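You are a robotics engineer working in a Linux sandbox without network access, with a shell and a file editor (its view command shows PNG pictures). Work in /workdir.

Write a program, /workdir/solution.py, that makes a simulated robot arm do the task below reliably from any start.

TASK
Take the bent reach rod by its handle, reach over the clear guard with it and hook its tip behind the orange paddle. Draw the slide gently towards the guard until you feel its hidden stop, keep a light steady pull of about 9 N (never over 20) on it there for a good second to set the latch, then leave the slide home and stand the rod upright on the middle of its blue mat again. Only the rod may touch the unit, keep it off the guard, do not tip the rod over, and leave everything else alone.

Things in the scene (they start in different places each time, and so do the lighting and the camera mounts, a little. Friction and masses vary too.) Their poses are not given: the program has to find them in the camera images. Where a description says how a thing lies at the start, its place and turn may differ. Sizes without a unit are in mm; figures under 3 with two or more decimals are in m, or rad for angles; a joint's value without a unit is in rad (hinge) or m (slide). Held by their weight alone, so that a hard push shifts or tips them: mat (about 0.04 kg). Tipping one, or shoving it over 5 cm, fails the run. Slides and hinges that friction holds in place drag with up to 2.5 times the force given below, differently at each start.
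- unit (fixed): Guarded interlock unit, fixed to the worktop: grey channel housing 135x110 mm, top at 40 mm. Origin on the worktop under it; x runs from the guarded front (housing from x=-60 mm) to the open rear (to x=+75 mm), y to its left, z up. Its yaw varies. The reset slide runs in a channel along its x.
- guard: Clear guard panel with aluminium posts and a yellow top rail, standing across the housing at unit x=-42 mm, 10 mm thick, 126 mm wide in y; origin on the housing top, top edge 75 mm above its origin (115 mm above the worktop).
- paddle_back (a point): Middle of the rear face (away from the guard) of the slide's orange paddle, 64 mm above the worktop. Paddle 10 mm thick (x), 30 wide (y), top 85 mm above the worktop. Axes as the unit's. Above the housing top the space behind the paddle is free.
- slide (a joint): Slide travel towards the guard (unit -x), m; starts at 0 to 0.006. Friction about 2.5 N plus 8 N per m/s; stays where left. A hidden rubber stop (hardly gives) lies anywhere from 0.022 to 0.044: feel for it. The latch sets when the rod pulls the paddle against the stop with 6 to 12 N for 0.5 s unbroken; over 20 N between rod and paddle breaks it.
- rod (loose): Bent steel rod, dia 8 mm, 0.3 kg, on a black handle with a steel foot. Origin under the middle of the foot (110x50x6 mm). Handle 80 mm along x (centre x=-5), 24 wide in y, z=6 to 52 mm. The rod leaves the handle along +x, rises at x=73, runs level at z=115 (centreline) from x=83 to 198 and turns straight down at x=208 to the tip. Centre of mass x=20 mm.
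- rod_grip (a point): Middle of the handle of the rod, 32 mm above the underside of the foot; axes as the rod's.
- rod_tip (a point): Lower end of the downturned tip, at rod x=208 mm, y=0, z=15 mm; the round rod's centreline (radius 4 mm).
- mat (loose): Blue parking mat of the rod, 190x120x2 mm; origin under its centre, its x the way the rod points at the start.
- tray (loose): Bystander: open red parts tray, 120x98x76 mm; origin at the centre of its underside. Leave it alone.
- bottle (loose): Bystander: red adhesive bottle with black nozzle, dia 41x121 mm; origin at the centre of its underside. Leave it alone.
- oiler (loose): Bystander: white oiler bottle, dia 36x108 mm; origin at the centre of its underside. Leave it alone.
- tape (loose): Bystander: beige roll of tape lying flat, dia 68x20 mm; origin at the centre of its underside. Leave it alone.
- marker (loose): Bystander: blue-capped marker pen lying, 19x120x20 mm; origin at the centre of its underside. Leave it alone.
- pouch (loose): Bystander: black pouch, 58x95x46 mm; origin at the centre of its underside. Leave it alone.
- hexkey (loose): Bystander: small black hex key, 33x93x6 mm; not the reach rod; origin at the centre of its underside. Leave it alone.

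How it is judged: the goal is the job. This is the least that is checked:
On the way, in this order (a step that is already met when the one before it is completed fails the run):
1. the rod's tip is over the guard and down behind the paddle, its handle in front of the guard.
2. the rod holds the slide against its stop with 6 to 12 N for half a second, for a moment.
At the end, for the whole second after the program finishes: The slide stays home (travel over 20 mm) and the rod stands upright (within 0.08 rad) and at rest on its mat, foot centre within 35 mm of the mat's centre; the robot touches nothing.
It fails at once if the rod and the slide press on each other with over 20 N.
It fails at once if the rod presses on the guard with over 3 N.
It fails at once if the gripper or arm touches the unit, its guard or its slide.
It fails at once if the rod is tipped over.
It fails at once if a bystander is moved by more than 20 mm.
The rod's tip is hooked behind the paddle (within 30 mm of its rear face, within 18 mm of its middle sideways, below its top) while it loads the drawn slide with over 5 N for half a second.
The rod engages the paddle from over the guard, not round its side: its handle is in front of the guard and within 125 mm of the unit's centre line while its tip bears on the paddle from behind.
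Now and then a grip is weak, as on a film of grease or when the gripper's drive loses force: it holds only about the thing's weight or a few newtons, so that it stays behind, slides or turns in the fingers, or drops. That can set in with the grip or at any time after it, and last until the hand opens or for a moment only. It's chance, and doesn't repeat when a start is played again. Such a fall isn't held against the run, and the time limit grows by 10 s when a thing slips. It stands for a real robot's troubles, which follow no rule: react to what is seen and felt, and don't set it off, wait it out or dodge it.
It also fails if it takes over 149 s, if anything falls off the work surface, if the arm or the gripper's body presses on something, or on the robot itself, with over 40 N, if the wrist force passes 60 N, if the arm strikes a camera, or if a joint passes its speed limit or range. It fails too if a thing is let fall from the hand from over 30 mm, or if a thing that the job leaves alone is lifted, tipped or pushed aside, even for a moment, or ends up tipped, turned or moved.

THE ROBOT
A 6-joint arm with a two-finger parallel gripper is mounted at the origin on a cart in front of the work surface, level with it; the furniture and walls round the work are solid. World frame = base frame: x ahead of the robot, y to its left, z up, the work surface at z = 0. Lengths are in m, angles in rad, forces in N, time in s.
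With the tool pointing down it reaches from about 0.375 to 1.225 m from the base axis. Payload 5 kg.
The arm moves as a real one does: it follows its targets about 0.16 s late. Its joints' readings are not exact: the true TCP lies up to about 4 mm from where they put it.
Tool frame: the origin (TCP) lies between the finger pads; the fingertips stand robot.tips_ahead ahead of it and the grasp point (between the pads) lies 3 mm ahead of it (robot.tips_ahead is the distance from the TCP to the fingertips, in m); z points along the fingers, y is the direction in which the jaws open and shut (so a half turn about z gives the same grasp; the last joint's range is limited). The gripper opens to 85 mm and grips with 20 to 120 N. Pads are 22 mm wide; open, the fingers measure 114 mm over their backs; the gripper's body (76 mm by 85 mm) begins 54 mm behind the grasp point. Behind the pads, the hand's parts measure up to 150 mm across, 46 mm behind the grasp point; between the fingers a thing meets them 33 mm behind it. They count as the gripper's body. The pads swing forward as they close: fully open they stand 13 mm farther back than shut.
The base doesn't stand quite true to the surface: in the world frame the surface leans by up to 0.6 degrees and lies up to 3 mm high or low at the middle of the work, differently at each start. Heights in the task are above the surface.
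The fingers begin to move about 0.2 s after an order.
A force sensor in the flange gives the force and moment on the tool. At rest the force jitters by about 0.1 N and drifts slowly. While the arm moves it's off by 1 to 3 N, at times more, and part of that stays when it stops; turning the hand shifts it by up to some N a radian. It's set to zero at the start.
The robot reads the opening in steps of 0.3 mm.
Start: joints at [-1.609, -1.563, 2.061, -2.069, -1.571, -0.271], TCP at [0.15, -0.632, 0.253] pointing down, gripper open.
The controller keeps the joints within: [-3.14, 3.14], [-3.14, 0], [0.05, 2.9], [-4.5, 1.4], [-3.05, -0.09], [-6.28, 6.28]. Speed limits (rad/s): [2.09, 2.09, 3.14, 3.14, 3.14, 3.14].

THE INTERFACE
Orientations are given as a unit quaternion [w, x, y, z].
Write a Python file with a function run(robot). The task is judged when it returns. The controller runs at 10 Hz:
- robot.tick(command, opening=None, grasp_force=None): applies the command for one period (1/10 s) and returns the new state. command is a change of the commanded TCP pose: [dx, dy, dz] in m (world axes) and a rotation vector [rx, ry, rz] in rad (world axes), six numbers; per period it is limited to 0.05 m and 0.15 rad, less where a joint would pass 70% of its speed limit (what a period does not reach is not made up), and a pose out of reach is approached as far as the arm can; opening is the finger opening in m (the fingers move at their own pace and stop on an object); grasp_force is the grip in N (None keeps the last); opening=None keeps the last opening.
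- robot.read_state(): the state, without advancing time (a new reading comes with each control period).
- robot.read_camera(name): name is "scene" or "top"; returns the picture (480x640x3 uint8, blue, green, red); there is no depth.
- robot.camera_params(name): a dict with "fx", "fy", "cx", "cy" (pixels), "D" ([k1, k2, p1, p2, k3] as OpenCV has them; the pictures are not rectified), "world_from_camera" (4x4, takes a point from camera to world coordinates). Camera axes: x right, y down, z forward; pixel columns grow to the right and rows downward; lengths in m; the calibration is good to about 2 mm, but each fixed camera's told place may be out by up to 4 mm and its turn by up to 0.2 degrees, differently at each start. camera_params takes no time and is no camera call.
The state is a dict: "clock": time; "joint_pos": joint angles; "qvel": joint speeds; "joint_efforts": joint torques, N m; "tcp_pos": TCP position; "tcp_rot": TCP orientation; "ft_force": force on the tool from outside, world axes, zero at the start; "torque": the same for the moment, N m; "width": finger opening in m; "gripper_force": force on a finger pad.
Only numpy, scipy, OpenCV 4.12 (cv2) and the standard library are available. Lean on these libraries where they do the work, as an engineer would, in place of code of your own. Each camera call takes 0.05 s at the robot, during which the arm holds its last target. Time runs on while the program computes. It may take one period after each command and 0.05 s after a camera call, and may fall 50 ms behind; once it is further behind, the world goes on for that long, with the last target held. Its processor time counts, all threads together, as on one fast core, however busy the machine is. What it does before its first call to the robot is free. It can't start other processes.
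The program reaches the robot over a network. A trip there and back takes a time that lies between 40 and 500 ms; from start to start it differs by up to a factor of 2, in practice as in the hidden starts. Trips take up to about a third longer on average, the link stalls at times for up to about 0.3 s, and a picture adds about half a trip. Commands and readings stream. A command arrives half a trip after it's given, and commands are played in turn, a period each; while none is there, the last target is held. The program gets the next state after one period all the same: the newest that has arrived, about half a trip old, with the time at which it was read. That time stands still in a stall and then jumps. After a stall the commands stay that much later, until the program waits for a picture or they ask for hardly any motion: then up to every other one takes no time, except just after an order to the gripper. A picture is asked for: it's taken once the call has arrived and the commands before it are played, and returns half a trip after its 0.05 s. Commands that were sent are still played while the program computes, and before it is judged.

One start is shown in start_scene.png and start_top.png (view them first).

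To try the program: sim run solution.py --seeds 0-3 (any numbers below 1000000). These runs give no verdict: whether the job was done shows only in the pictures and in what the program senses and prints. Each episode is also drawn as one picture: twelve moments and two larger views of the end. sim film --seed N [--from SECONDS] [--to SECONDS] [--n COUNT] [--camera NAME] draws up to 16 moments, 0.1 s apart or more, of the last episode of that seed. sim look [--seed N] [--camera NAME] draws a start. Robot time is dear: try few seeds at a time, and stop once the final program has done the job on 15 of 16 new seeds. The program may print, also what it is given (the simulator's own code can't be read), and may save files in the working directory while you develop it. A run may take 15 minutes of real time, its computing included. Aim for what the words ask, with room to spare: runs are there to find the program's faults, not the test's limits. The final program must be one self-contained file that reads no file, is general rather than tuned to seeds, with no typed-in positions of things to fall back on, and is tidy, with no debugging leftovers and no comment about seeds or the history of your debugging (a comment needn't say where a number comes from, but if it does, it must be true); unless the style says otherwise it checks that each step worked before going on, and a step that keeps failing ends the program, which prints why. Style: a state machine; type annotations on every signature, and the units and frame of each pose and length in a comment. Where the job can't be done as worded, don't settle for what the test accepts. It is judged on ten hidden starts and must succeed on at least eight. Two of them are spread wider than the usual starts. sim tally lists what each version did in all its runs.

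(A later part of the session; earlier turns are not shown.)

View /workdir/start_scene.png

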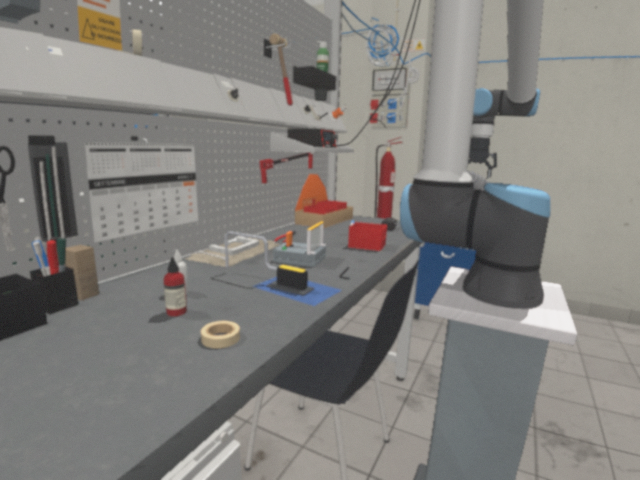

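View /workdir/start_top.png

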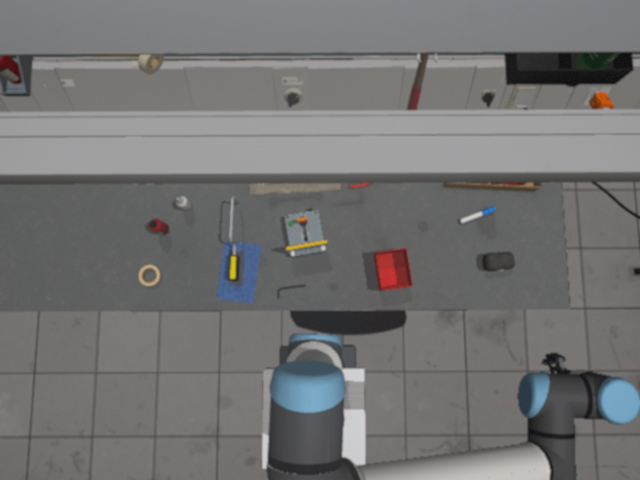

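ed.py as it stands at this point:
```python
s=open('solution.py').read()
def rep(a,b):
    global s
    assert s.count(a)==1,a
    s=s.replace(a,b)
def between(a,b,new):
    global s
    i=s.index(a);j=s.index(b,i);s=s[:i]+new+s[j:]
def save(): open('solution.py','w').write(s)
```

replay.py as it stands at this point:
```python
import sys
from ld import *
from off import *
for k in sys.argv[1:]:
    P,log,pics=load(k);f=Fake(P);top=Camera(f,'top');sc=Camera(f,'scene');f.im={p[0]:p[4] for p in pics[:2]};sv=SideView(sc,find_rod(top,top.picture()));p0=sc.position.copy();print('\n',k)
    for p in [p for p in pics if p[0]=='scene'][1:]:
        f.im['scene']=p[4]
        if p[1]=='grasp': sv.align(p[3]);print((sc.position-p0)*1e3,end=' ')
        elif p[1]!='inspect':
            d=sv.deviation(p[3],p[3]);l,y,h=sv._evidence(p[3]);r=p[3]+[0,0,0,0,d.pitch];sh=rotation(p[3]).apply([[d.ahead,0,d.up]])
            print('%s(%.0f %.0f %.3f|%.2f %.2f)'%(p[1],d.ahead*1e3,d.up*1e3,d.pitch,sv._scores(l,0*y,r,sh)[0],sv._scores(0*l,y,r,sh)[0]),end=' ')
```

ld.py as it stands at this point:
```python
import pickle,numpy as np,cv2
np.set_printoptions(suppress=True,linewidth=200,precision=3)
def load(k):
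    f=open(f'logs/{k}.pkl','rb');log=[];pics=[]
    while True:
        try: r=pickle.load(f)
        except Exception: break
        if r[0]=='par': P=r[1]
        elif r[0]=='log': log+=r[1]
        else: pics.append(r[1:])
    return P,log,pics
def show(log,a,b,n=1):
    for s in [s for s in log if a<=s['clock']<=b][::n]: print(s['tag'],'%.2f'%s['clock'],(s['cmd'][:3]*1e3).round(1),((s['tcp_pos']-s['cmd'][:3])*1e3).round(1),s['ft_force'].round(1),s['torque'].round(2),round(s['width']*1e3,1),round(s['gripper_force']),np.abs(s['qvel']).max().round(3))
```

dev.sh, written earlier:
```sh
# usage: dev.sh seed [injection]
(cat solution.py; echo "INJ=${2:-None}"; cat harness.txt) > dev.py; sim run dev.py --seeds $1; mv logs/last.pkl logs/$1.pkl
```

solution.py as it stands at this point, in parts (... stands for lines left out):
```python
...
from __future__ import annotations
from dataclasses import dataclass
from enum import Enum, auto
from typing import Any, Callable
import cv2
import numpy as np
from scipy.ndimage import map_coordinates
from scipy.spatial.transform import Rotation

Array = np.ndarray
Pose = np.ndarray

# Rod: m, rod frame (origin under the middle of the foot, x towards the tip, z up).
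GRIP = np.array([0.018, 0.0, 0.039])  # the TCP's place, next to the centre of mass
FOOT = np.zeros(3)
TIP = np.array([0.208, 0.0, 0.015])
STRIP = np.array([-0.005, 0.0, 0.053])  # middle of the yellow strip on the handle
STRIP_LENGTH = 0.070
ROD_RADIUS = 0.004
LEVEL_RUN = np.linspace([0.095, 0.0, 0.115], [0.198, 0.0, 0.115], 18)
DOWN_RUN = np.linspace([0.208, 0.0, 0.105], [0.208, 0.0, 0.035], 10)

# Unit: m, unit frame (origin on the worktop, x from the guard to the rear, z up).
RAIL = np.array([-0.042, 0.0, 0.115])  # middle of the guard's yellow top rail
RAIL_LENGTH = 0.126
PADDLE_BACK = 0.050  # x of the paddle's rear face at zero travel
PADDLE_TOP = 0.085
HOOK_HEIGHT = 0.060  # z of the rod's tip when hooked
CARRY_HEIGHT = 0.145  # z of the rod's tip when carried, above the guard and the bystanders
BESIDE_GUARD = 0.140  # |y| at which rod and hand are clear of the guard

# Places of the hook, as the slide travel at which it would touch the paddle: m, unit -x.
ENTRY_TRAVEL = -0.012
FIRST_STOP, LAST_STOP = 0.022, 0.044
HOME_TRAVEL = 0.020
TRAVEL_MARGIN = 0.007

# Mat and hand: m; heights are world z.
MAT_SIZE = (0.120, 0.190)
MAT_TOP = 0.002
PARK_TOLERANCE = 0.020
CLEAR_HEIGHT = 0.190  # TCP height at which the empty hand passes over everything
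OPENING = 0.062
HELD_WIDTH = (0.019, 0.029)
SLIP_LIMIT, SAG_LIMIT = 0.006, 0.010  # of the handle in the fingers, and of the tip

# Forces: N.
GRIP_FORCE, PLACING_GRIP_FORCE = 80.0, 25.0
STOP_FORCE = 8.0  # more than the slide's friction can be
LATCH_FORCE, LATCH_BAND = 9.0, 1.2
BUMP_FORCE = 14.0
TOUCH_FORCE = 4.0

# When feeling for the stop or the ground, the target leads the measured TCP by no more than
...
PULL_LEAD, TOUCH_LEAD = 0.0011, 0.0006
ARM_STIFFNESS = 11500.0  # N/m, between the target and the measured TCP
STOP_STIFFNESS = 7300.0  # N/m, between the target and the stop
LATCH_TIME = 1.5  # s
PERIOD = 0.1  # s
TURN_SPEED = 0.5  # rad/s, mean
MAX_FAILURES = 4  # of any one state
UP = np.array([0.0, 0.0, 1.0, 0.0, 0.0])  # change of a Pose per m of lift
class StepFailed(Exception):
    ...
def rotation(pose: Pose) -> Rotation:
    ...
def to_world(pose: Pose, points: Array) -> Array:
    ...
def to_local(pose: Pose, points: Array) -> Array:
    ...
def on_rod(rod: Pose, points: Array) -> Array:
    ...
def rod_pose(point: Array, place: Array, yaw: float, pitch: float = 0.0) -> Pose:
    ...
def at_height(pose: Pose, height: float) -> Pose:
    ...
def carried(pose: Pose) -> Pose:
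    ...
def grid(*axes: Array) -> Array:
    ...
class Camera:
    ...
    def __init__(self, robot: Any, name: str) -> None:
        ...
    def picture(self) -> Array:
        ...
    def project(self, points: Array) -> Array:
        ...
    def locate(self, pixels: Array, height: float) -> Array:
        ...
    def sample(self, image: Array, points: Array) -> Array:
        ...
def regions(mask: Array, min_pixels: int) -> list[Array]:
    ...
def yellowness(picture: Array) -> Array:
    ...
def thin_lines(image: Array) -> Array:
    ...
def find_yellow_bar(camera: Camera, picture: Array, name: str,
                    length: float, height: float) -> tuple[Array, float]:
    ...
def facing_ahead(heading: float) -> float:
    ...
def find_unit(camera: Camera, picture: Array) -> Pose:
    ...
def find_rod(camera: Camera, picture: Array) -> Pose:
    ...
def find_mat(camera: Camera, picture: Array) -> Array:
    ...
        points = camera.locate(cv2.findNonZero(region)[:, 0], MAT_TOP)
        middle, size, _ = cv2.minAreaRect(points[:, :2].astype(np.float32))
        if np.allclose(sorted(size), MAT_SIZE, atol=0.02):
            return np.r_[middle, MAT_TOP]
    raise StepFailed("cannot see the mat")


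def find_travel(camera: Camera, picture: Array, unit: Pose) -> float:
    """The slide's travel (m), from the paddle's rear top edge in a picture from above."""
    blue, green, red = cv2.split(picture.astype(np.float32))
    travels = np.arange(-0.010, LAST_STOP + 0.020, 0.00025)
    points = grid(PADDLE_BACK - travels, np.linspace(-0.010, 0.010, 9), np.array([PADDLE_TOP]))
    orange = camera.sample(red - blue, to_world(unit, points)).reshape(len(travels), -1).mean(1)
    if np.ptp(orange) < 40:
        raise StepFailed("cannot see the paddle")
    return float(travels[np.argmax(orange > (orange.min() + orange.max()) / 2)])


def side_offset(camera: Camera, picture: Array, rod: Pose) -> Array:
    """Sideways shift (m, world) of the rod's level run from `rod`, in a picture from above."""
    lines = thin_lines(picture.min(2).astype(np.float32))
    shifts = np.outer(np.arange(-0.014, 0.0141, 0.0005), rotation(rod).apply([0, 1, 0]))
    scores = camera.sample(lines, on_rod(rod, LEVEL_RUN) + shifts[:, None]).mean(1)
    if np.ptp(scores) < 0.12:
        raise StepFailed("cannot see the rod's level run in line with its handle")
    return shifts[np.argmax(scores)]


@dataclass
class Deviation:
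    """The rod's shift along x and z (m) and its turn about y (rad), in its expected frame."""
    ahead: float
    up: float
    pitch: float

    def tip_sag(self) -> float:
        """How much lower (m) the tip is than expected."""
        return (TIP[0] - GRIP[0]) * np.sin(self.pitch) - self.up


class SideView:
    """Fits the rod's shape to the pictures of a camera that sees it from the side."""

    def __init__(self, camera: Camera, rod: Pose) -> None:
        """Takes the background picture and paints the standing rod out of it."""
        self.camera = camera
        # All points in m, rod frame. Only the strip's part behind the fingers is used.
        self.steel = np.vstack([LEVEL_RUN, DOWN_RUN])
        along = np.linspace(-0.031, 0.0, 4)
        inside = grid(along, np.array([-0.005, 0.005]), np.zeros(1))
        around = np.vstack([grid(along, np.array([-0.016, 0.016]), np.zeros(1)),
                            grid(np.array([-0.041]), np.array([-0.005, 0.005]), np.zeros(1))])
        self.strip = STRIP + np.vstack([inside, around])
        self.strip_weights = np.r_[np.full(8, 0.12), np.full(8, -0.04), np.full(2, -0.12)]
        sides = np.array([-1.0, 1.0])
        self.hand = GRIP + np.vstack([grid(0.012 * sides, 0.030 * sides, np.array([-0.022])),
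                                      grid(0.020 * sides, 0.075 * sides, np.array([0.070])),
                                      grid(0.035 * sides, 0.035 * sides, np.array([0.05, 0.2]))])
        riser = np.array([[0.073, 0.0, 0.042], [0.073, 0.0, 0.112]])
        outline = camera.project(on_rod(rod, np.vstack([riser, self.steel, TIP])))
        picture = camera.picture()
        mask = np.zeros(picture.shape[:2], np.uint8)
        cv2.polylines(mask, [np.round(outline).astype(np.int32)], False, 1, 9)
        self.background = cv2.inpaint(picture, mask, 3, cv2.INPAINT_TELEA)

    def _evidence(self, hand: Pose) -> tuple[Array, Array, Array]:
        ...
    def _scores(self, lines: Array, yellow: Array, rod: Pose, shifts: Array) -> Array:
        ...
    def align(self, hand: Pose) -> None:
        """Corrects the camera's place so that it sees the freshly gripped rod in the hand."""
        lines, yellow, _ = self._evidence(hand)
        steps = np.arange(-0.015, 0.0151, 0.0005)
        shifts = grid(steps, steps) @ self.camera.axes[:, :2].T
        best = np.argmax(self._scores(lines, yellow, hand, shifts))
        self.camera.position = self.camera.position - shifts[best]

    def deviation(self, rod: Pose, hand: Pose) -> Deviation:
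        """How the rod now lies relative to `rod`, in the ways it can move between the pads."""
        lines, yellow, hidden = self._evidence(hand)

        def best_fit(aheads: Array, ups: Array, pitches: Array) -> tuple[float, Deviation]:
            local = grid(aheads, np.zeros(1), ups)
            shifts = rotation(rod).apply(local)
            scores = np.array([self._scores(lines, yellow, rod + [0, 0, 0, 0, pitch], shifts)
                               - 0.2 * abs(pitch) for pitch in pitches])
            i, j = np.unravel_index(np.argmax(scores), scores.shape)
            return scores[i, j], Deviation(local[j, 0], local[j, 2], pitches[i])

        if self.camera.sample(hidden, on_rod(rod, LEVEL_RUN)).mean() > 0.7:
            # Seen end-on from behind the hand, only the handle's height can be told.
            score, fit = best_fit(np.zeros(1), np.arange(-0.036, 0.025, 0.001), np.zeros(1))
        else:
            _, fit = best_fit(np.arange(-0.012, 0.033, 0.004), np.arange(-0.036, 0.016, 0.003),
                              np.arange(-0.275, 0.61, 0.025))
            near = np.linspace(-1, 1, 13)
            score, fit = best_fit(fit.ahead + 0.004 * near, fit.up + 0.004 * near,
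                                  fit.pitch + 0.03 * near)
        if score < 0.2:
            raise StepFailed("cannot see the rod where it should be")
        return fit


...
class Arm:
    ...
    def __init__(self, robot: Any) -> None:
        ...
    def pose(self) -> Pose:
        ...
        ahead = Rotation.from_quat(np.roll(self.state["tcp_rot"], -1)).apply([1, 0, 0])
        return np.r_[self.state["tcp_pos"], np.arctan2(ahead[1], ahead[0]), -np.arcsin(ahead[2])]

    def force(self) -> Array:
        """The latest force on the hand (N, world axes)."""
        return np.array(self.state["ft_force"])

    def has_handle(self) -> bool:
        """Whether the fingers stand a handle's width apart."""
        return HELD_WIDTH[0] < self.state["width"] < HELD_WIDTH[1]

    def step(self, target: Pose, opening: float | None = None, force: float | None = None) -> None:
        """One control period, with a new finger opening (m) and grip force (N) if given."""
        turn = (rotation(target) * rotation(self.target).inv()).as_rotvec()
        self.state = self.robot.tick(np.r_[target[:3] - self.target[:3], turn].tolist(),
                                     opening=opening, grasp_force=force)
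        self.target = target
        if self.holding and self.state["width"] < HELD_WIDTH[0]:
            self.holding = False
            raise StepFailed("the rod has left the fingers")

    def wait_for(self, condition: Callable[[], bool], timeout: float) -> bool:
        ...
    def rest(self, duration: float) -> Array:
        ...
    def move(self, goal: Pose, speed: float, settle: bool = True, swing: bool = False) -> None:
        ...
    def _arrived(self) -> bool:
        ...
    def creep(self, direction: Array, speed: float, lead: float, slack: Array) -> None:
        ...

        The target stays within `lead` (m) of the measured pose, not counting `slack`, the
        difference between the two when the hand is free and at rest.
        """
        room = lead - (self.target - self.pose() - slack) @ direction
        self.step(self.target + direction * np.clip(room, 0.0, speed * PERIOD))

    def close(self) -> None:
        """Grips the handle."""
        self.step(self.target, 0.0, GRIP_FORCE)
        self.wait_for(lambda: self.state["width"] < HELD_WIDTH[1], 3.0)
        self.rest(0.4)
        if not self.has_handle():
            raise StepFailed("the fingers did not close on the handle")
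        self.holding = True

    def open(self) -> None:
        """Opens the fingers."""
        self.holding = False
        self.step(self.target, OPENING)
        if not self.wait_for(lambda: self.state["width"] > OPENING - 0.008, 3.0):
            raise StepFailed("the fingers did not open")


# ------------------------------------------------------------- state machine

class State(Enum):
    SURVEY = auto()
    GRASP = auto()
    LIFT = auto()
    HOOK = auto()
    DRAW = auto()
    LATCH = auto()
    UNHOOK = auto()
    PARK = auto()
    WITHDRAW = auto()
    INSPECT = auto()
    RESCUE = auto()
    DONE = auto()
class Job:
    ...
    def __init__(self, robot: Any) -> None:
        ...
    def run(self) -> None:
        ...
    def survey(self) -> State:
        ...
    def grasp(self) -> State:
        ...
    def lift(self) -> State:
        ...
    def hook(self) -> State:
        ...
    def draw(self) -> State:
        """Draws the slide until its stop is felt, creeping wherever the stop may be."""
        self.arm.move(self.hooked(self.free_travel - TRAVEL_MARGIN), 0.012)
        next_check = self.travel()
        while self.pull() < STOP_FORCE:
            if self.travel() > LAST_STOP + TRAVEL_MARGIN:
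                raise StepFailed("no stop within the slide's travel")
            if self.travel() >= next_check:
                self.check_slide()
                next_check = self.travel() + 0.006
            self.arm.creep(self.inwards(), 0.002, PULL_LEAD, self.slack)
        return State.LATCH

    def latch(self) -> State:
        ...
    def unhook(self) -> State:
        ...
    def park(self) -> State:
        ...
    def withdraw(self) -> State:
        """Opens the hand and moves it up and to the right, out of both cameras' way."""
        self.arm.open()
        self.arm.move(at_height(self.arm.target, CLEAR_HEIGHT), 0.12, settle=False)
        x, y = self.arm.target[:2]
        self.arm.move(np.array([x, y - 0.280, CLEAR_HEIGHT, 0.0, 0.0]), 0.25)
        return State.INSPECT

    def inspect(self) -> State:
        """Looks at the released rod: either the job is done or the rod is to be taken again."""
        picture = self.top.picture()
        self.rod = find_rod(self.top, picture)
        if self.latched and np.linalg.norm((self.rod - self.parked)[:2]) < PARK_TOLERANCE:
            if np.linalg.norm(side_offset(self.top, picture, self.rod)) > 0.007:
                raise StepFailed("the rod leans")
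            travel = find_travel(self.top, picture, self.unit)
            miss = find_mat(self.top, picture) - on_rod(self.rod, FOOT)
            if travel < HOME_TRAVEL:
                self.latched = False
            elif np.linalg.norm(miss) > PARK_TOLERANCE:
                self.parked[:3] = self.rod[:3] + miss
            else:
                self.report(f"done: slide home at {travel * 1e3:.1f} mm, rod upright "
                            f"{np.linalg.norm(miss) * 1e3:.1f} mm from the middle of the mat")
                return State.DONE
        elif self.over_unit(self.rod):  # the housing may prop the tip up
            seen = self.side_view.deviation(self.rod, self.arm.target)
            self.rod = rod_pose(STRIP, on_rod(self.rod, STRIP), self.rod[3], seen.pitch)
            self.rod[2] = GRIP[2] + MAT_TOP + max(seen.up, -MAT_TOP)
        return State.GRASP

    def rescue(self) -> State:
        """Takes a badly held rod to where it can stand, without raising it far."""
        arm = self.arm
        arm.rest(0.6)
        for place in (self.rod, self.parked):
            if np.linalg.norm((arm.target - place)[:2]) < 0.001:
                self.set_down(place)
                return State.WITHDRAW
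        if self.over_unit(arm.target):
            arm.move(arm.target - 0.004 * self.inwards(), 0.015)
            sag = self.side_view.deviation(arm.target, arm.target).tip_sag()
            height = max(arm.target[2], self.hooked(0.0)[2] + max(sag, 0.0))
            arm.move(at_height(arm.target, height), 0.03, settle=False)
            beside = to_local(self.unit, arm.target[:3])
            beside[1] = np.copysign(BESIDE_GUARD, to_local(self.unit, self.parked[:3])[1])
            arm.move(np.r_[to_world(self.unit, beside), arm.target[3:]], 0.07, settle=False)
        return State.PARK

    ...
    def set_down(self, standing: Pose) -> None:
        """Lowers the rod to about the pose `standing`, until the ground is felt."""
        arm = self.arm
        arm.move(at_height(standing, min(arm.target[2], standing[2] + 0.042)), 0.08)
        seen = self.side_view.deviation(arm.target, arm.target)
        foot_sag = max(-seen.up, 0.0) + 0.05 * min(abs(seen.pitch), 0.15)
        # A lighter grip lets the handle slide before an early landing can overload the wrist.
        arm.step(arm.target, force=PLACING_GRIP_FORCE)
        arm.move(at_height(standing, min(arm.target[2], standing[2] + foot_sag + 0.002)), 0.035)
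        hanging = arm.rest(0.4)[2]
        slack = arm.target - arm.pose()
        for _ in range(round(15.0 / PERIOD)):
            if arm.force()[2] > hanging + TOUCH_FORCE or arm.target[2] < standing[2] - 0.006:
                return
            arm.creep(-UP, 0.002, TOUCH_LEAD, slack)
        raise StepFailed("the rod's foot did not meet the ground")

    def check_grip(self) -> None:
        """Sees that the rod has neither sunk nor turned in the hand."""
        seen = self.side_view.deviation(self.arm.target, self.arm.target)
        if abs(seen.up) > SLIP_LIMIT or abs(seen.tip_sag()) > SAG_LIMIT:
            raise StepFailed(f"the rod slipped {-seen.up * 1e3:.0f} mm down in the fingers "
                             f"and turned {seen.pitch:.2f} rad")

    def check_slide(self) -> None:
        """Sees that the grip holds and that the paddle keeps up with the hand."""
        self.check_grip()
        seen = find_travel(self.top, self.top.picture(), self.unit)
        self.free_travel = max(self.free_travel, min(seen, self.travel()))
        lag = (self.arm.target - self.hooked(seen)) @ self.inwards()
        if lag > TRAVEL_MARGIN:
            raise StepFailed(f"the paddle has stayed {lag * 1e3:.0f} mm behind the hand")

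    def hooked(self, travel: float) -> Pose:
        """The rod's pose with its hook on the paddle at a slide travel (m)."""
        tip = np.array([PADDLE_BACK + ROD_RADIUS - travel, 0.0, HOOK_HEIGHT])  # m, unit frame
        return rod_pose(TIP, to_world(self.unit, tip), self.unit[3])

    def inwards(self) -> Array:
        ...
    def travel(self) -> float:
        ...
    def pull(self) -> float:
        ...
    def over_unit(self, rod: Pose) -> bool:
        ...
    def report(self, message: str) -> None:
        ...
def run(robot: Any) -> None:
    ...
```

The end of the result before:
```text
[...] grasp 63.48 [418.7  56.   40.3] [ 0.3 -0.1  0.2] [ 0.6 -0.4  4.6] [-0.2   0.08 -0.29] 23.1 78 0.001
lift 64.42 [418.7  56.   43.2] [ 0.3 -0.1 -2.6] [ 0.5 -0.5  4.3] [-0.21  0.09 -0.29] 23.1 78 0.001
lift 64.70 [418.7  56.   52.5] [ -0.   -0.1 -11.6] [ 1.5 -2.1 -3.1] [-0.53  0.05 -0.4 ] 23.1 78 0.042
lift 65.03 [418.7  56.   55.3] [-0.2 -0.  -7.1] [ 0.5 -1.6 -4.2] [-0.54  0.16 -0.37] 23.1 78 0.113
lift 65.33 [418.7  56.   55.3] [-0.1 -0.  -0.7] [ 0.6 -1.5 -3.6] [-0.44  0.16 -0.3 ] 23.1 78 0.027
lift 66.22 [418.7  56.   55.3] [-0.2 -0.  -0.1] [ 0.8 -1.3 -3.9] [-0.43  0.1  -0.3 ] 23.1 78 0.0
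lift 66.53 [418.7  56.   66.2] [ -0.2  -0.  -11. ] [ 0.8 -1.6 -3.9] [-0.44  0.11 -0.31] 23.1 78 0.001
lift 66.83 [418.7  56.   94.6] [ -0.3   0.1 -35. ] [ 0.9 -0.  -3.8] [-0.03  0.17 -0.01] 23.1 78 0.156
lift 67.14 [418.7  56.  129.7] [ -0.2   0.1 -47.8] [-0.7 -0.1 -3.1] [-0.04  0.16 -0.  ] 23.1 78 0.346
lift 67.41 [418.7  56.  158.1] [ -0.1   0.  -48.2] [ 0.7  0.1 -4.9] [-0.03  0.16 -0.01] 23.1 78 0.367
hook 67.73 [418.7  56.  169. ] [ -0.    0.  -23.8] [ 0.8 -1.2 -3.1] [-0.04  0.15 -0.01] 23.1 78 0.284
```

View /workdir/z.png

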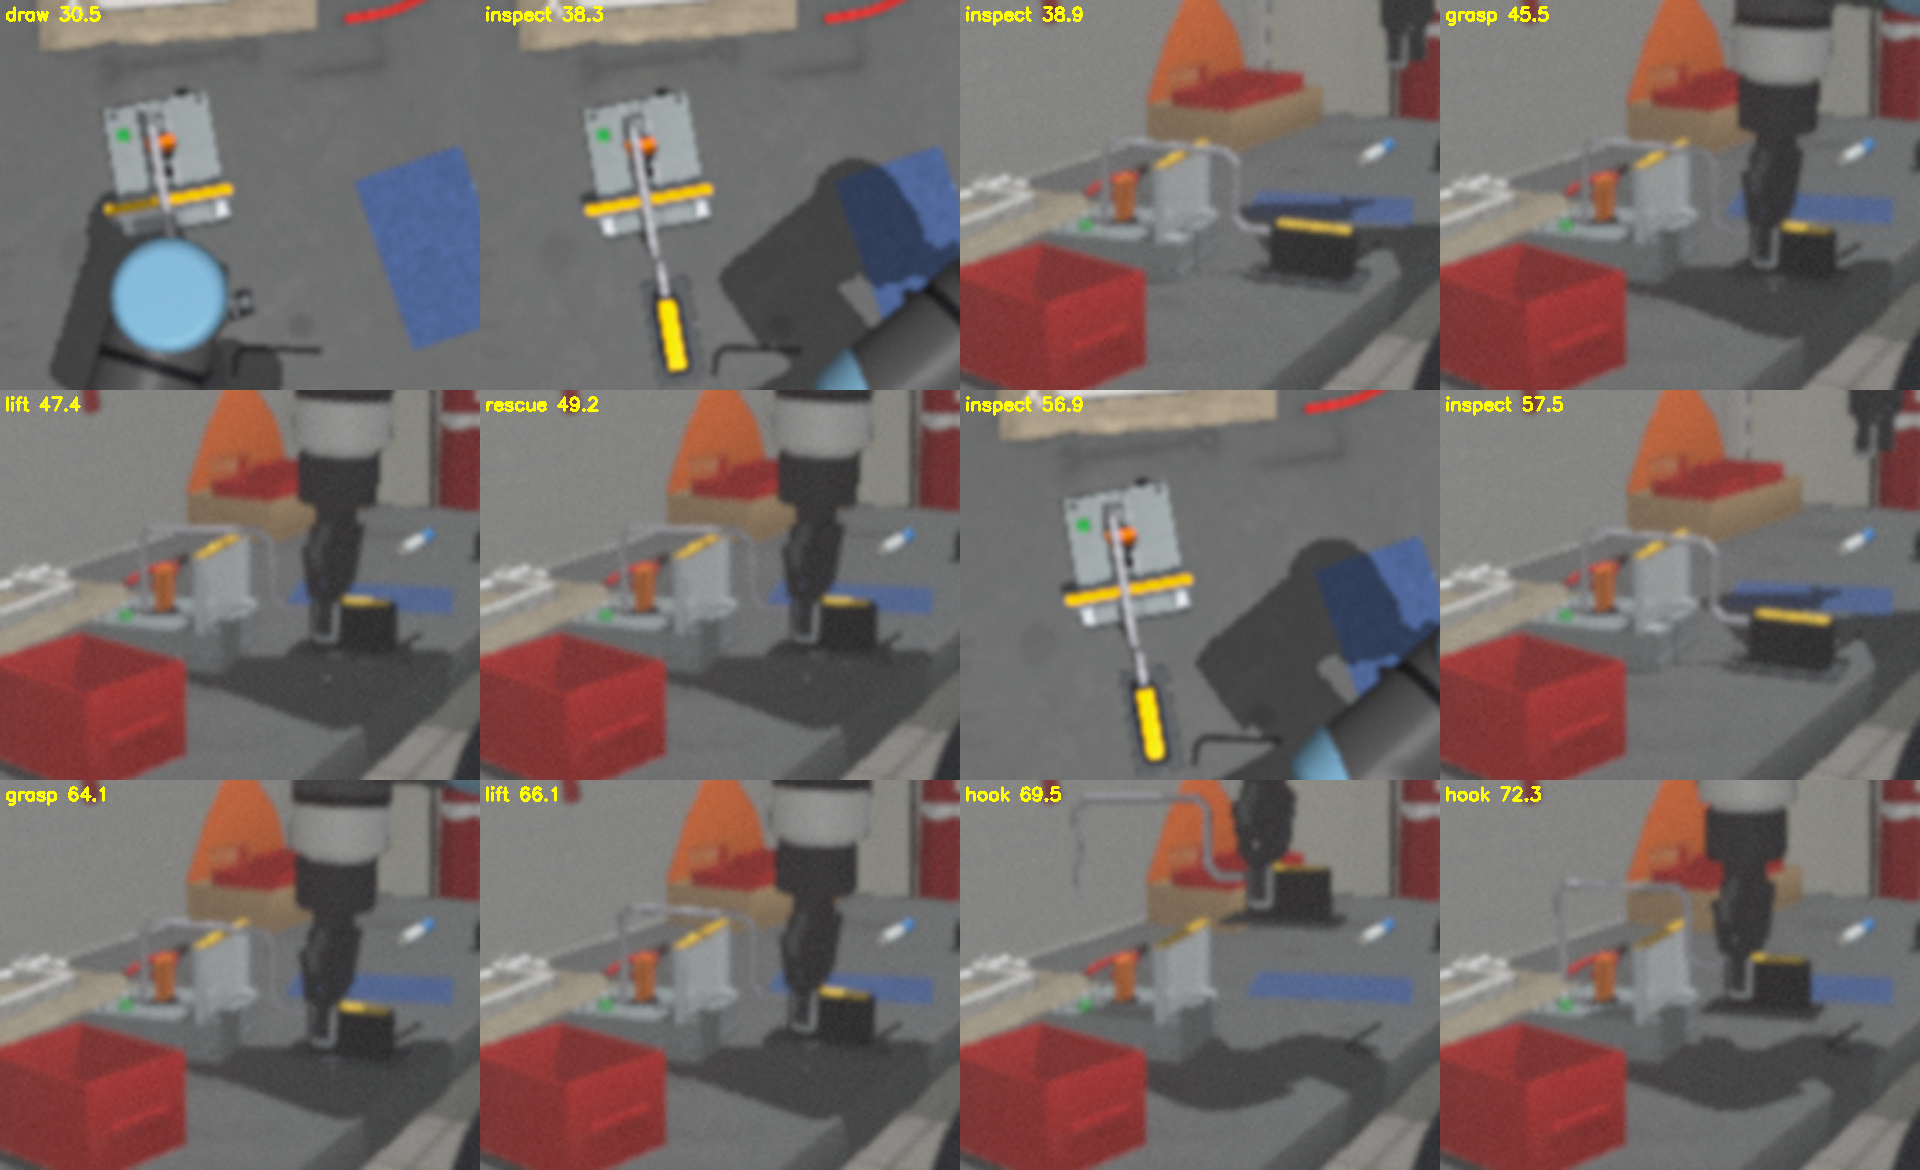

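```bash
cd /workdir; python3 - <<'E'
from ed import *
rep('GRIP_FORCE, PLACING_GRIP_FORCE = 80.0, 25.0','GRIP_FORCE, PLACING_GRIP_FORCE = 100.0, 20.0')
rep('11500.0','13000.0');rep('7300.0','7900.0')
rep('SLIP_LIMIT, SAG_LIMIT = 0.006, 0.010','SLIP_LIMIT, SAG_LIMIT = 0.006, 0.011')
rep('''        self.steel = np.vstack([LEVEL_RUN, DOWN_RUN])
''','''        self.steel = np.vstack([LEVEL_RUN + [0.0, 0.0, 0.002], DOWN_RUN])  # lit from above
''')
rep('''    """Fits the rod's shape to the pictures of a camera that sees it from the side."""
''','''    """Fits the rod's shape to the pictures of a camera that sees it from the side."""

    MIN_SCORE = 0.2
''')
rep('''        best = np.argmax(self._scores(lines, yellow, hand, shifts))
        self.camera.position = self.camera.position - shifts[best]
''','''        scores = self._scores(lines, yellow, hand, shifts)
        if scores.max() >= self.MIN_SCORE:
            self.camera.position = self.camera.position - shifts[np.argmax(scores)]
''')
rep('''hand: Pose) -> Deviation:
        """How the rod now lies relative to `rod`, in the ways it can move between the pads."""''','''hand: Pose) -> Deviation | None:
        """How the rod now lies relative to the pose `rod`; None if it cannot be seen."""''')
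rep('''        if score < 0.2:
            raise StepFailed("cannot see the rod where it should be")
        return fit''','''        return fit if score >= self.MIN_SCORE else None''')
rep('''unit: Pose) -> float:
    """The slide's travel (m), from the paddle's rear top edge in a picture from above."""''','''unit: Pose) -> float | None:
    """The slide's travel (m), from the paddle's rear edge seen from above; None if hidden."""''')
rep('raise StepFailed("cannot see the paddle")','return None')
between('    def close(self)','    def open(self)','''    def close(self) -> None:
        """Grips the handle, and gives way in yaw if that presses the tip against something."""
        free = self.state["torque"][2]
        self.step(self.target, 0.0, GRIP_FORCE)
        self.wait_for(lambda: self.state["width"] < HELD_WIDTH[1], 3.0)
        self.rest(0.4)
        if not HELD_WIDTH[0] < self.state["width"] < HELD_WIDTH[1]:
            raise StepFailed("the fingers did not close on the handle")
        self.holding = True
        for _ in range(round(3.0 / PERIOD)):
            twist = self.state["torque"][2] - free  # N m
            if abs(twist) < 0.1:
                break
            self.step(self.target + [0.0, 0.0, 0.0, np.copysign(0.001, twist), 0.0])

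''')
between('    def has_handle','    def step(self','')
between('        next_check = self.travel()\n','        return State.LATCH','''        seen = self.check_slide()
        if seen is not None and seen < self.free_travel - SEEN_TRAVEL_MARGIN:
            rest_of_way = self.free_travel - SEEN_TRAVEL_MARGIN - seen
            self.arm.move(self.arm.target + rest_of_way * self.inwards(), 0.008)
        checked_at = self.travel()
        while self.pull() < STOP_FORCE:
            if self.travel() > LAST_STOP + TRAVEL_MARGIN:
                raise StepFailed("no stop within the slide's travel")
            if self.travel() > checked_at + 0.006:
                self.check_slide()
                checked_at = self.travel()
            self.arm.creep(self.inwards(), 0.002, PULL_LEAD, self.slack)
''')
rep('TRAVEL_MARGIN = 0.007\n','TRAVEL_MARGIN, SEEN_TRAVEL_MARGIN = 0.007, 0.003  # as told by the hand, and by the camera\n')
between('    def inspect(self)','    def rescue(self)','''    def inspect(self) -> State:
        """Looks at the released rod: either the job is done or the rod is to be taken again."""
        picture = self.top.picture()
        self.rod = find_rod(self.top, picture)
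        if not self.on_mat(self.rod):
            seen = self.side_view.deviation(self.rod, self.arm.target)
            if seen is not None:
                pitch = seen.pitch if self.over_unit(self.rod) else 0.0  # the unit props the tip
                self.rod = at_height(rod_pose(STRIP, on_rod(self.rod, STRIP), self.rod[3], pitch),
                                     self.rod[2] + max(seen.up, -0.005))
            return State.GRASP
        travel = find_travel(self.top, picture, self.unit)
        if travel is not None and travel < HOME_TRAVEL - SEEN_TRAVEL_MARGIN:
            self.latched = False
        mat = find_mat(self.top, picture)
        self.parked = rod_pose(FOOT, mat, self.parked[3])
        miss = np.linalg.norm(mat - on_rod(self.rod, FOOT))
        if not self.latched or miss > PARK_TOLERANCE:
            return State.GRASP
        if np.linalg.norm(side_offset(self.top, picture, self.rod)) > 0.007:
            raise StepFailed("the rod leans")
        slide = "hidden" if travel is None else f"home at {travel * 1e3:.1f} mm"
        self.report(f"done: slide {slide}, rod upright {miss * 1e3:.1f} mm from the mat's middle")
        return State.DONE

''')
rep('''            sag = self.side_view.deviation(arm.target, arm.target).tip_sag()
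            height = max(arm.target[2], self.hooked(0.0)[2] + max(sag, 0.0))
''','''            seen = self.side_view.deviation(arm.target, arm.target)
            sag = 0.040 if seen is None else max(seen.tip_sag(), 0.0)
            height = max(arm.target[2], self.hooked(0.0)[2] + sag)
''')
between('        foot_sag = max(-seen.up','        hanging =','''        gap = 0.002 if self.on_mat(self.rod) else 0.005  # m left to be felt through
        if seen is None:
            gap += SLIP_LIMIT
        else:
            gap += max(-seen.up, 0.0) + FOOT_HALF_LENGTH * min(abs(seen.pitch), 0.15)
        # A lighter grip lets the handle slide before an early landing can overload the wrist.
        arm.step(arm.target, 0.0, PLACING_GRIP_FORCE)
        arm.move(at_height(standing, min(arm.target[2], standing[2] + gap)), 0.035)
''')
rep('FOOT = np.zeros(3)\n','FOOT = np.zeros(3)\nFOOT_HALF_LENGTH = 0.055\n')
between('        if abs(seen.up) > SLIP_LIMIT','            raise StepFailed(f"the rod slipped','''        if seen is None:
            if self.over_unit(self.arm.target):
                raise StepFailed("cannot see the rod in the hand")
        elif abs(seen.up) > SLIP_LIMIT or abs(seen.tip_sag()) > SAG_LIMIT:
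''')
between('    def check_slide','    def hooked(self','''    def check_slide(self) -> float | None:
        """Sees that the paddle keeps up with the hand; returns its travel (m) unless hidden."""
        self.check_grip()
        seen = find_travel(self.top, self.top.picture(), self.unit)
        if seen is not None:
            self.free_travel = max(self.free_travel, min(seen, self.travel()))
            lag = (self.arm.target - self.hooked(seen)) @ self.inwards()
            if lag > TRAVEL_MARGIN:
                raise StepFailed(f"the paddle has stayed {lag * 1e3:.0f} mm behind the hand")
        return seen

''')
save()
E
sed -i "s/if spy.tag in('draw','latch')/if t is not None and spy.tag in('draw','latch')/; s/except StepFailed: pass/except TypeError: pass/; s/elif s.until and now>=s.until: opening=0.;s.until=None/&\n        elif s.until: opening=None/" harness.txt
python3 replay.py 20 23 14; sed 's/^for k in/import solution\n_e=SideView._evidence\nSideView._evidence=lambda s,h:(lambda l,y,m:(l,0*y,m))(*_e(s,h))\nfor k in/' replay.py > r2.py; python3 r2.py 23 4; echo; sh dev.sh 11 "('hook',5,0.0238,999)"; python3 -c "
from ld import *
P,log,pics=load(11);show(log,19,45,4)"
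```

```text

 20
[4.0866 1.8266 2.0527] lift(0 0 -0.005|0.28 0.34) hook(-2 1 -0.005|0.44 0.18) hook(-3 1 -0.010|0.60 0.27) draw(-1 1 -0.010|0.62 0.26) draw(-1 1 -0.010|0.62 0.26) draw(1 1 -0.010|0.61 0.26) draw(-2 1 -0.010|0.60 0.26) latch(-2 1 -0.010|0.61 0.26) unhook(-1 0 -0.010|0.44 0.21) park(-1 1 0.000|0.23 0.32) 
 23
[ 2.8655  2.0155 -1.4923] lift(-2 -2 -0.010|0.62 0.17) hook(3 -1 -0.005|0.54 0.24) hook(4 -1 -0.005|0.52 0.26) draw(4 -1 -0.005|0.54 0.26) draw(3 -1 -0.010|0.52 0.27) draw(3 -1 -0.010|0.49 0.27) latch(5 0 -0.005|0.51 0.26) unhook(4 -1 -0.010|0.51 0.24) park(1 -2 0.000|0.55 0.15) 
 14
[-2.4213 -1.8559  1.9217] lift(-2 -1 0.000|0.46 0.20) hook(0 -1 0.000|0.22 0.13) hook(0 0 -0.005|0.27 0.18) draw(0 0 -0.010|0.38 0.19) draw(2 0 -0.010|0.37 0.18) [-3.2919 -2.3477  1.9109] lift(0 -2 0.065|0.38 0.20) rescue(0 -2 0.065|0.38 0.20) [-2.7612 -2.2921  2.8934] lift(0 -1 0.005|0.39 0.21) hook(-1 -2 0.025|0.28 0.11) hook(-1 -1 0.005|0.24 0.18) draw(-1 -1 0.005|0.35 0.18) draw(-1 -1 0.000|0.34 0.19) draw(0 -1 0.005|0.34 0.19) latch(0 0 0.000|0.36 0.19) unhook(-1 -1 0.005|0.33 0.14) park(-1 -3 0.010|0.52 0.20) 
 23
[ 2.3018  1.9785 -2.4571] lift(0 -1 0.000|0.63 -0.00) hook(1 -1 0.000|0.53 -0.00) hook(4 -1 0.000|0.52 -0.00) draw(3 -1 0.000|0.54 -0.00) draw(2 0 0.000|0.52 -0.00) draw(3 -1 0.000|0.50 -0.00) latch(3 0 0.000|0.49 -0.00) unhook(3 -1 0.000|0.51 -0.00) park(1 -2 0.000|0.55 -0.00) 
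 4
[-4.5506 -1.1751 -4.2909] lift(0 -1 0.000|0.52 -0.00) hook(3 1 0.015|0.33 -0.00) hook(3 -1 0.000|0.41 -0.00) draw(3 1 0.015|0.47 -0.00) draw(-1 -1 0.000|0.48 -0.00) draw(-1 -1 0.000|0.48 -0.00) draw(5 -1 0.000|0.48 -0.01) draw(5 -1 0.000|0.47 -0.01) latch(3 -1 0.000|0.48 -0.00) unhook(6 -1 0.000|0.38 -0.01) park(2 -2 0.000|0.59 -0.00) 
seed 11: stopped at 62.24 s: the program stopped with an error, or used up its computing time (62.24 s)
  peaks (forces smoothed over 0.04 s; joint_speed as a share of its limit): {'wrist_N': 10.7, 'joint_speed': 0.21}
  printed:
    Traceback (most recent call last):
      File "/workdir/dev.py", line 773, in run
        job.run();spy.flush()
        ~~~~~~~^^
      File "/workdir/dev.py", line 488, in run
        state = getattr(self, state.name.lower())()
      File "/workdir/dev.py", line 750, in g
        spy.tag=n;spy.t0=job.arm.state['clock'];print('\n[%s %.1f]'%(n,spy.t0),end=' ');i=len(spy.log);r=f()
                                                                                                         ~^^
      File "/workdir/dev.py", line 595, in park
        self.set_down(self.parked)
        ~~~~~~~~~~~~~^^^^^^^^^^^^^
      File "/workdir/dev.py", line 657, in set_down
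        gap = 0.002 if self.on_mat(self.rod) else 0.005  # m left to be felt through
                       ^^^^^^^^^^^
    AttributeError: 'Job' object has no attribute 'on_mat'
    
    [survey 0.0] [ 0.588 -0.062  0.    -0.206  0.   ] [ 0.463 -0.295  0.041 -0.098  0.   ]travel0 4.3
    [grasp 0.0] top [0.195 1.99  0.   ] scene [-0.825 -1.44   3.427]
    [lift 9.1] (2 -1 0.000) 
    [hook 13.9] (5 -1 -0.010)    INJECT 19.0083
    (3 -1 -0.005) 
    [draw 20.4] (6 0 -0.005) lag1.0 (5 0 -0.005) lag1.0 (5 0 -0.010) lag0.7 (3 0 -0.015) lag0.8 contact<6.4 median 2.5 max 8.2
    [latch 48.2] (3 1 -0.005) lag1.8   52.8 s  held 8.8 N on the stop at 42.2 mm
    contact<42.2 median 7.4 max 10.1
    [unhook 52.8] (3 -1 0.000) 
    [park 56.9] (-4 -9 0.220) 
seed 11 drawn, picture: /workdir/pics/film_20_11.png
1 run
hook 19.01 [466.9 -34.8  84. ] [-0.3  0.1  3.1] [ 0.8  0.7 -2.7] [0.01 0.05 0.01] 22.9 98 0.092
hook 20.07 [466.9 -34.8  84. ] [-0.2  0.1 -0.2] [ 1.6  0.4 -2.4] [0.   0.04 0.  ] 23.9 12 0.001
draw 20.48 [466.9 -34.8  84. ] [-0.2  0.1 -0.2] [ 1.6  0.5 -2.4] [ 0.    0.04 -0.  ] 23.9 12 0.001
draw 20.87 [465.  -34.4  84. ] [ 1.7 -0.3 -0.2] [ 1.7  0.6 -2.5] [0.   0.04 0.  ] 23.9 12 0.001
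draw 21.29 [459.8 -33.3  84. ] [ 5.5 -1.1 -0.2] [ 2.   0.4 -2.4] [-0.    0.04  0.  ] 23.9 12 0.016
draw 21.68 [452.8 -31.8  84. ] [ 8.  -1.6 -0.2] [ 1.   0.6 -2.7] [0.01 0.06 0.  ] 23.9 12 0.027
draw 22.09 [446.1 -30.4  84. ] [ 8.1 -1.6 -0.2] [ 1.4  0.5 -2.7] [ 0.    0.05 -0.01] 23.9 12 0.036
draw 22.49 [441.6 -29.5  84. ] [ 5.9 -1.2 -0. ] [ 4.8 -0.1 -3.6] [-0.12 -0.62  0.01] 23.9 12 0.033
draw 22.89 [440.5 -29.3  84. ] [ 1.9 -0.4 -0. ] [ 4.3 -0.2 -3.4] [-0.13 -0.58 -0.  ] 23.9 12 0.019
draw 24.62 [440.5 -29.3  84. ] [ 0.  0. -0.] [ 4.2 -0.4 -3.2] [-0.13 -0.56  0.  ] 23.9 12 0.003
draw 25.00 [437.5 -28.6  84. ] [ 3.  -0.6 -0. ] [ 4.1 -0.2 -3.2] [-0.12 -0.57  0.  ] 23.9 12 0.001
draw 25.43 [435.6 -28.2  84. ] [ 2.7 -0.6 -0. ] [ 4.1 -0.8 -3.4] [-0.13 -0.6  -0.  ] 23.9 12 0.021
draw 25.82 [435.6 -28.2  84. ] [ 0.1 -0.  -0. ] [ 4.  -0.3 -2.8] [-0.13 -0.57 -0.  ] 23.9 12 0.003
draw 26.23 [435.  -28.1  84. ] [ 0.6 -0.1 -0. ] [ 4.1 -0.3 -2.7] [-0.13 -0.57 -0.  ] 23.9 12 0.001
draw 26.63 [434.7 -28.   84. ] [ 0.5 -0.1 -0. ] [ 4.3 -0.3 -2.7] [-0.14 -0.58  0.  ] 23.9 12 0.004
draw 27.00 [434.  -27.9  84. ] [ 0.8 -0.1 -0. ] [ 4.4 -0.3 -3. ] [-0.13 -0.59  0.  ] 23.9 12 0.001
draw 27.43 [433.6 -27.8  84. ] [ 0.5 -0.1 -0. ] [ 4.4 -0.4 -2.9] [-0.12 -0.58 -0.01] 23.9 12 0.003
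draw 27.82 [433.1 -27.7  84. ] [ 0.7 -0.1 -0. ] [ 4.3 -0.5 -3.1] [-0.13 -0.58  0.  ] 23.9 12 0.002
draw 28.23 [432.6 -27.6  84. ] [ 0.6 -0.1 -0. ] [ 4.2 -0.4 -3.1] [-0.13 -0.57  0.  ] 23.9 12 0.002
draw 28.62 [432.2 -27.5  84. ] [ 0.6 -0.1 -0. ] [ 3.9  0.1 -3. ] [-0.13 -0.57  0.  ] 23.9 12 0.003
draw 29.02 [431.6 -27.4  84. ] [ 0.7 -0.1 -0. ] [ 4.  -0.3 -2.9] [-0.13 -0.57 -0.01] 23.9 12 0.003
draw 29.40 [431.2 -27.3  84. ] [ 0.6 -0.1 -0. ] [ 3.9 -0.2 -3.2] [-0.13 -0.58 -0.01] 23.9 12 0.004
draw 29.82 [430.6 -27.2  84. ] [ 0.6 -0.1 -0. ] [ 4.  -0.3 -2.7] [-0.13 -0.57 -0.01] 23.9 12 0.002
draw 30.21 [430.1 -27.1  84. ] [ 0.6 -0.1 -0. ] [ 3.7 -0.3 -3. ] [-0.13 -0.57 -0.01] 23.9 12 0.003
draw 30.62 [429.6 -27.   84. ] [ 0.6 -0.1 -0. ] [ 4.  -0.  -3.2] [-0.13 -0.57 -0.  ] 23.9 12 0.003
draw 31.03 [429.1 -26.9  84. ] [ 0.6 -0.1 -0. ] [ 4.  -0.3 -2.8] [-0.12 -0.58  0.01] 23.9 12 0.003
draw 32.73 [428.5 -26.8  84. ] [ 0.5 -0.1 -0. ] [ 4.  -0.2 -3. ] [-0.13 -0.58  0.  ] 23.9 12 0.001
draw 33.12 [428.1 -26.7  84. ] [ 0.6 -0.1 -0. ] [ 3.9 -0.1 -3.1] [-0.12 -0.59  0.01] 23.9 12 0.005
draw 33.53 [427.4 -26.5  84. ] [ 0.8 -0.1 -0. ] [ 4.1 -0.2 -3. ] [-0.13 -0.59  0.  ] 23.9 12 0.002
draw 33.94 [427.  -26.5  84. ] [ 0.5 -0.1 -0. ] [ 4.  -0.2 -3. ] [-0.13 -0.58 -0.  ] 23.9 12 0.004
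draw 34.33 [426.5 -26.3  84. ] [ 0.7 -0.1 -0. ] [ 4.  -0.2 -2.7] [-0.13 -0.59 -0.  ] 23.9 12 0.003
draw 34.73 [426.  -26.2  84. ] [ 0.6 -0.1 -0. ] [ 4.  -0.2 -3.3] [-0.13 -0.58 -0.01] 23.9 12 0.002
draw 35.12 [425.5 -26.1  84. ] [ 0.6 -0.1 -0. ] [ 4.1  0.2 -3. ] [-0.13 -0.58 -0.  ] 23.9 12 0.004
draw 35.54 [425. -26.  84.] [ 0.6 -0.1 -0. ] [ 4.2 -0.  -3.1] [-0.14 -0.58  0.  ] 23.9 12 0.002
draw 35.94 [424.5 -25.9  84. ] [ 0.6 -0.1 -0. ] [ 3.9 -0.  -3.1] [-0.14 -0.57  0.01] 23.9 12 0.003
draw 36.34 [424.  -25.8  84. ] [ 0.6 -0.1 -0. ] [ 4.  -0.1 -3.1] [-0.14 -0.57 -0.  ] 23.9 12 0.003
draw 36.73 [423.5 -25.7  84. ] [ 0.6 -0.1 -0. ] [ 4.  -0.2 -3.1] [-0.13 -0.57 -0.01] 23.9 12 0.003
draw 38.48 [423.  -25.6  84. ] [ 0.1 -0.  -0. ] [ 3.9 -0.2 -3.2] [-0.14 -0.56 -0.01] 23.9 12 0.001
draw 38.87 [422.3 -25.5  84. ] [ 0.8 -0.1 -0. ] [ 4.1 -0.1 -3.2] [-0.14 -0.57 -0.01] 23.9 12 0.002
draw 39.24 [421.9 -25.4  84. ] [ 0.6 -0.1 -0. ] [ 4.1 -0.2 -3.2] [-0.14 -0.57 -0.  ] 23.9 12 0.004
draw 39.68 [421.4 -25.3  84. ] [ 0.6 -0.1 -0. ] [ 3.7  0.  -3.1] [-0.14 -0.58 -0.01] 23.9 12 0.004
draw 40.07 [420.9 -25.2  84. ] [ 0.6 -0.1 -0. ] [ 3.8 -0.2 -3.1] [-0.13 -0.57 -0.01] 23.9 12 0.002
draw 40.48 [420.5 -25.1  84. ] [ 0.6 -0.1 -0. ] [ 4.1  0.1 -3.3] [-0.13 -0.6   0.01] 23.9 12 0.003
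draw 40.87 [420. -25.  84.] [ 0.7 -0.1 -0. ] [ 3.9  0.1 -3.1] [-0.13 -0.58 -0.  ] 23.9 12 0.002
draw 41.27 [419.5 -24.9  84. ] [ 0.6 -0.1 -0. ] [ 4.  -0.4 -2.9] [-0.14 -0.58 -0.01] 23.9 12 0.003
draw 41.66 [419.  -24.8  84. ] [ 0.7 -0.1 -0. ] [ 4.  -0.3 -3.1] [-0.13 -0.59 -0.  ] 23.9 12 0.003
draw 42.08 [418.6 -24.7  84. ] [ 0.6 -0.1 -0. ] [ 4.   0.  -2.9] [-0.14 -0.58  0.  ] 23.9 12 0.003
draw 42.48 [418.1 -24.6  84. ] [ 0.6 -0.1 -0. ] [ 4.3 -0.2 -3. ] [-0.13 -0.59 -0.01] 23.9 12 0.003
draw 42.88 [417.6 -24.5  84. ] [ 0.6 -0.1 -0. ] [ 4.  -0.3 -3. ] [-0.13 -0.58 -0.01] 23.9 12 0.003
draw 44.67 [417.2 -24.4  84. ] [ 0.  0. -0.] [ 4.2 -0.4 -3.2] [-0.14 -0.57 -0.01] 23.9 12 0.002
```

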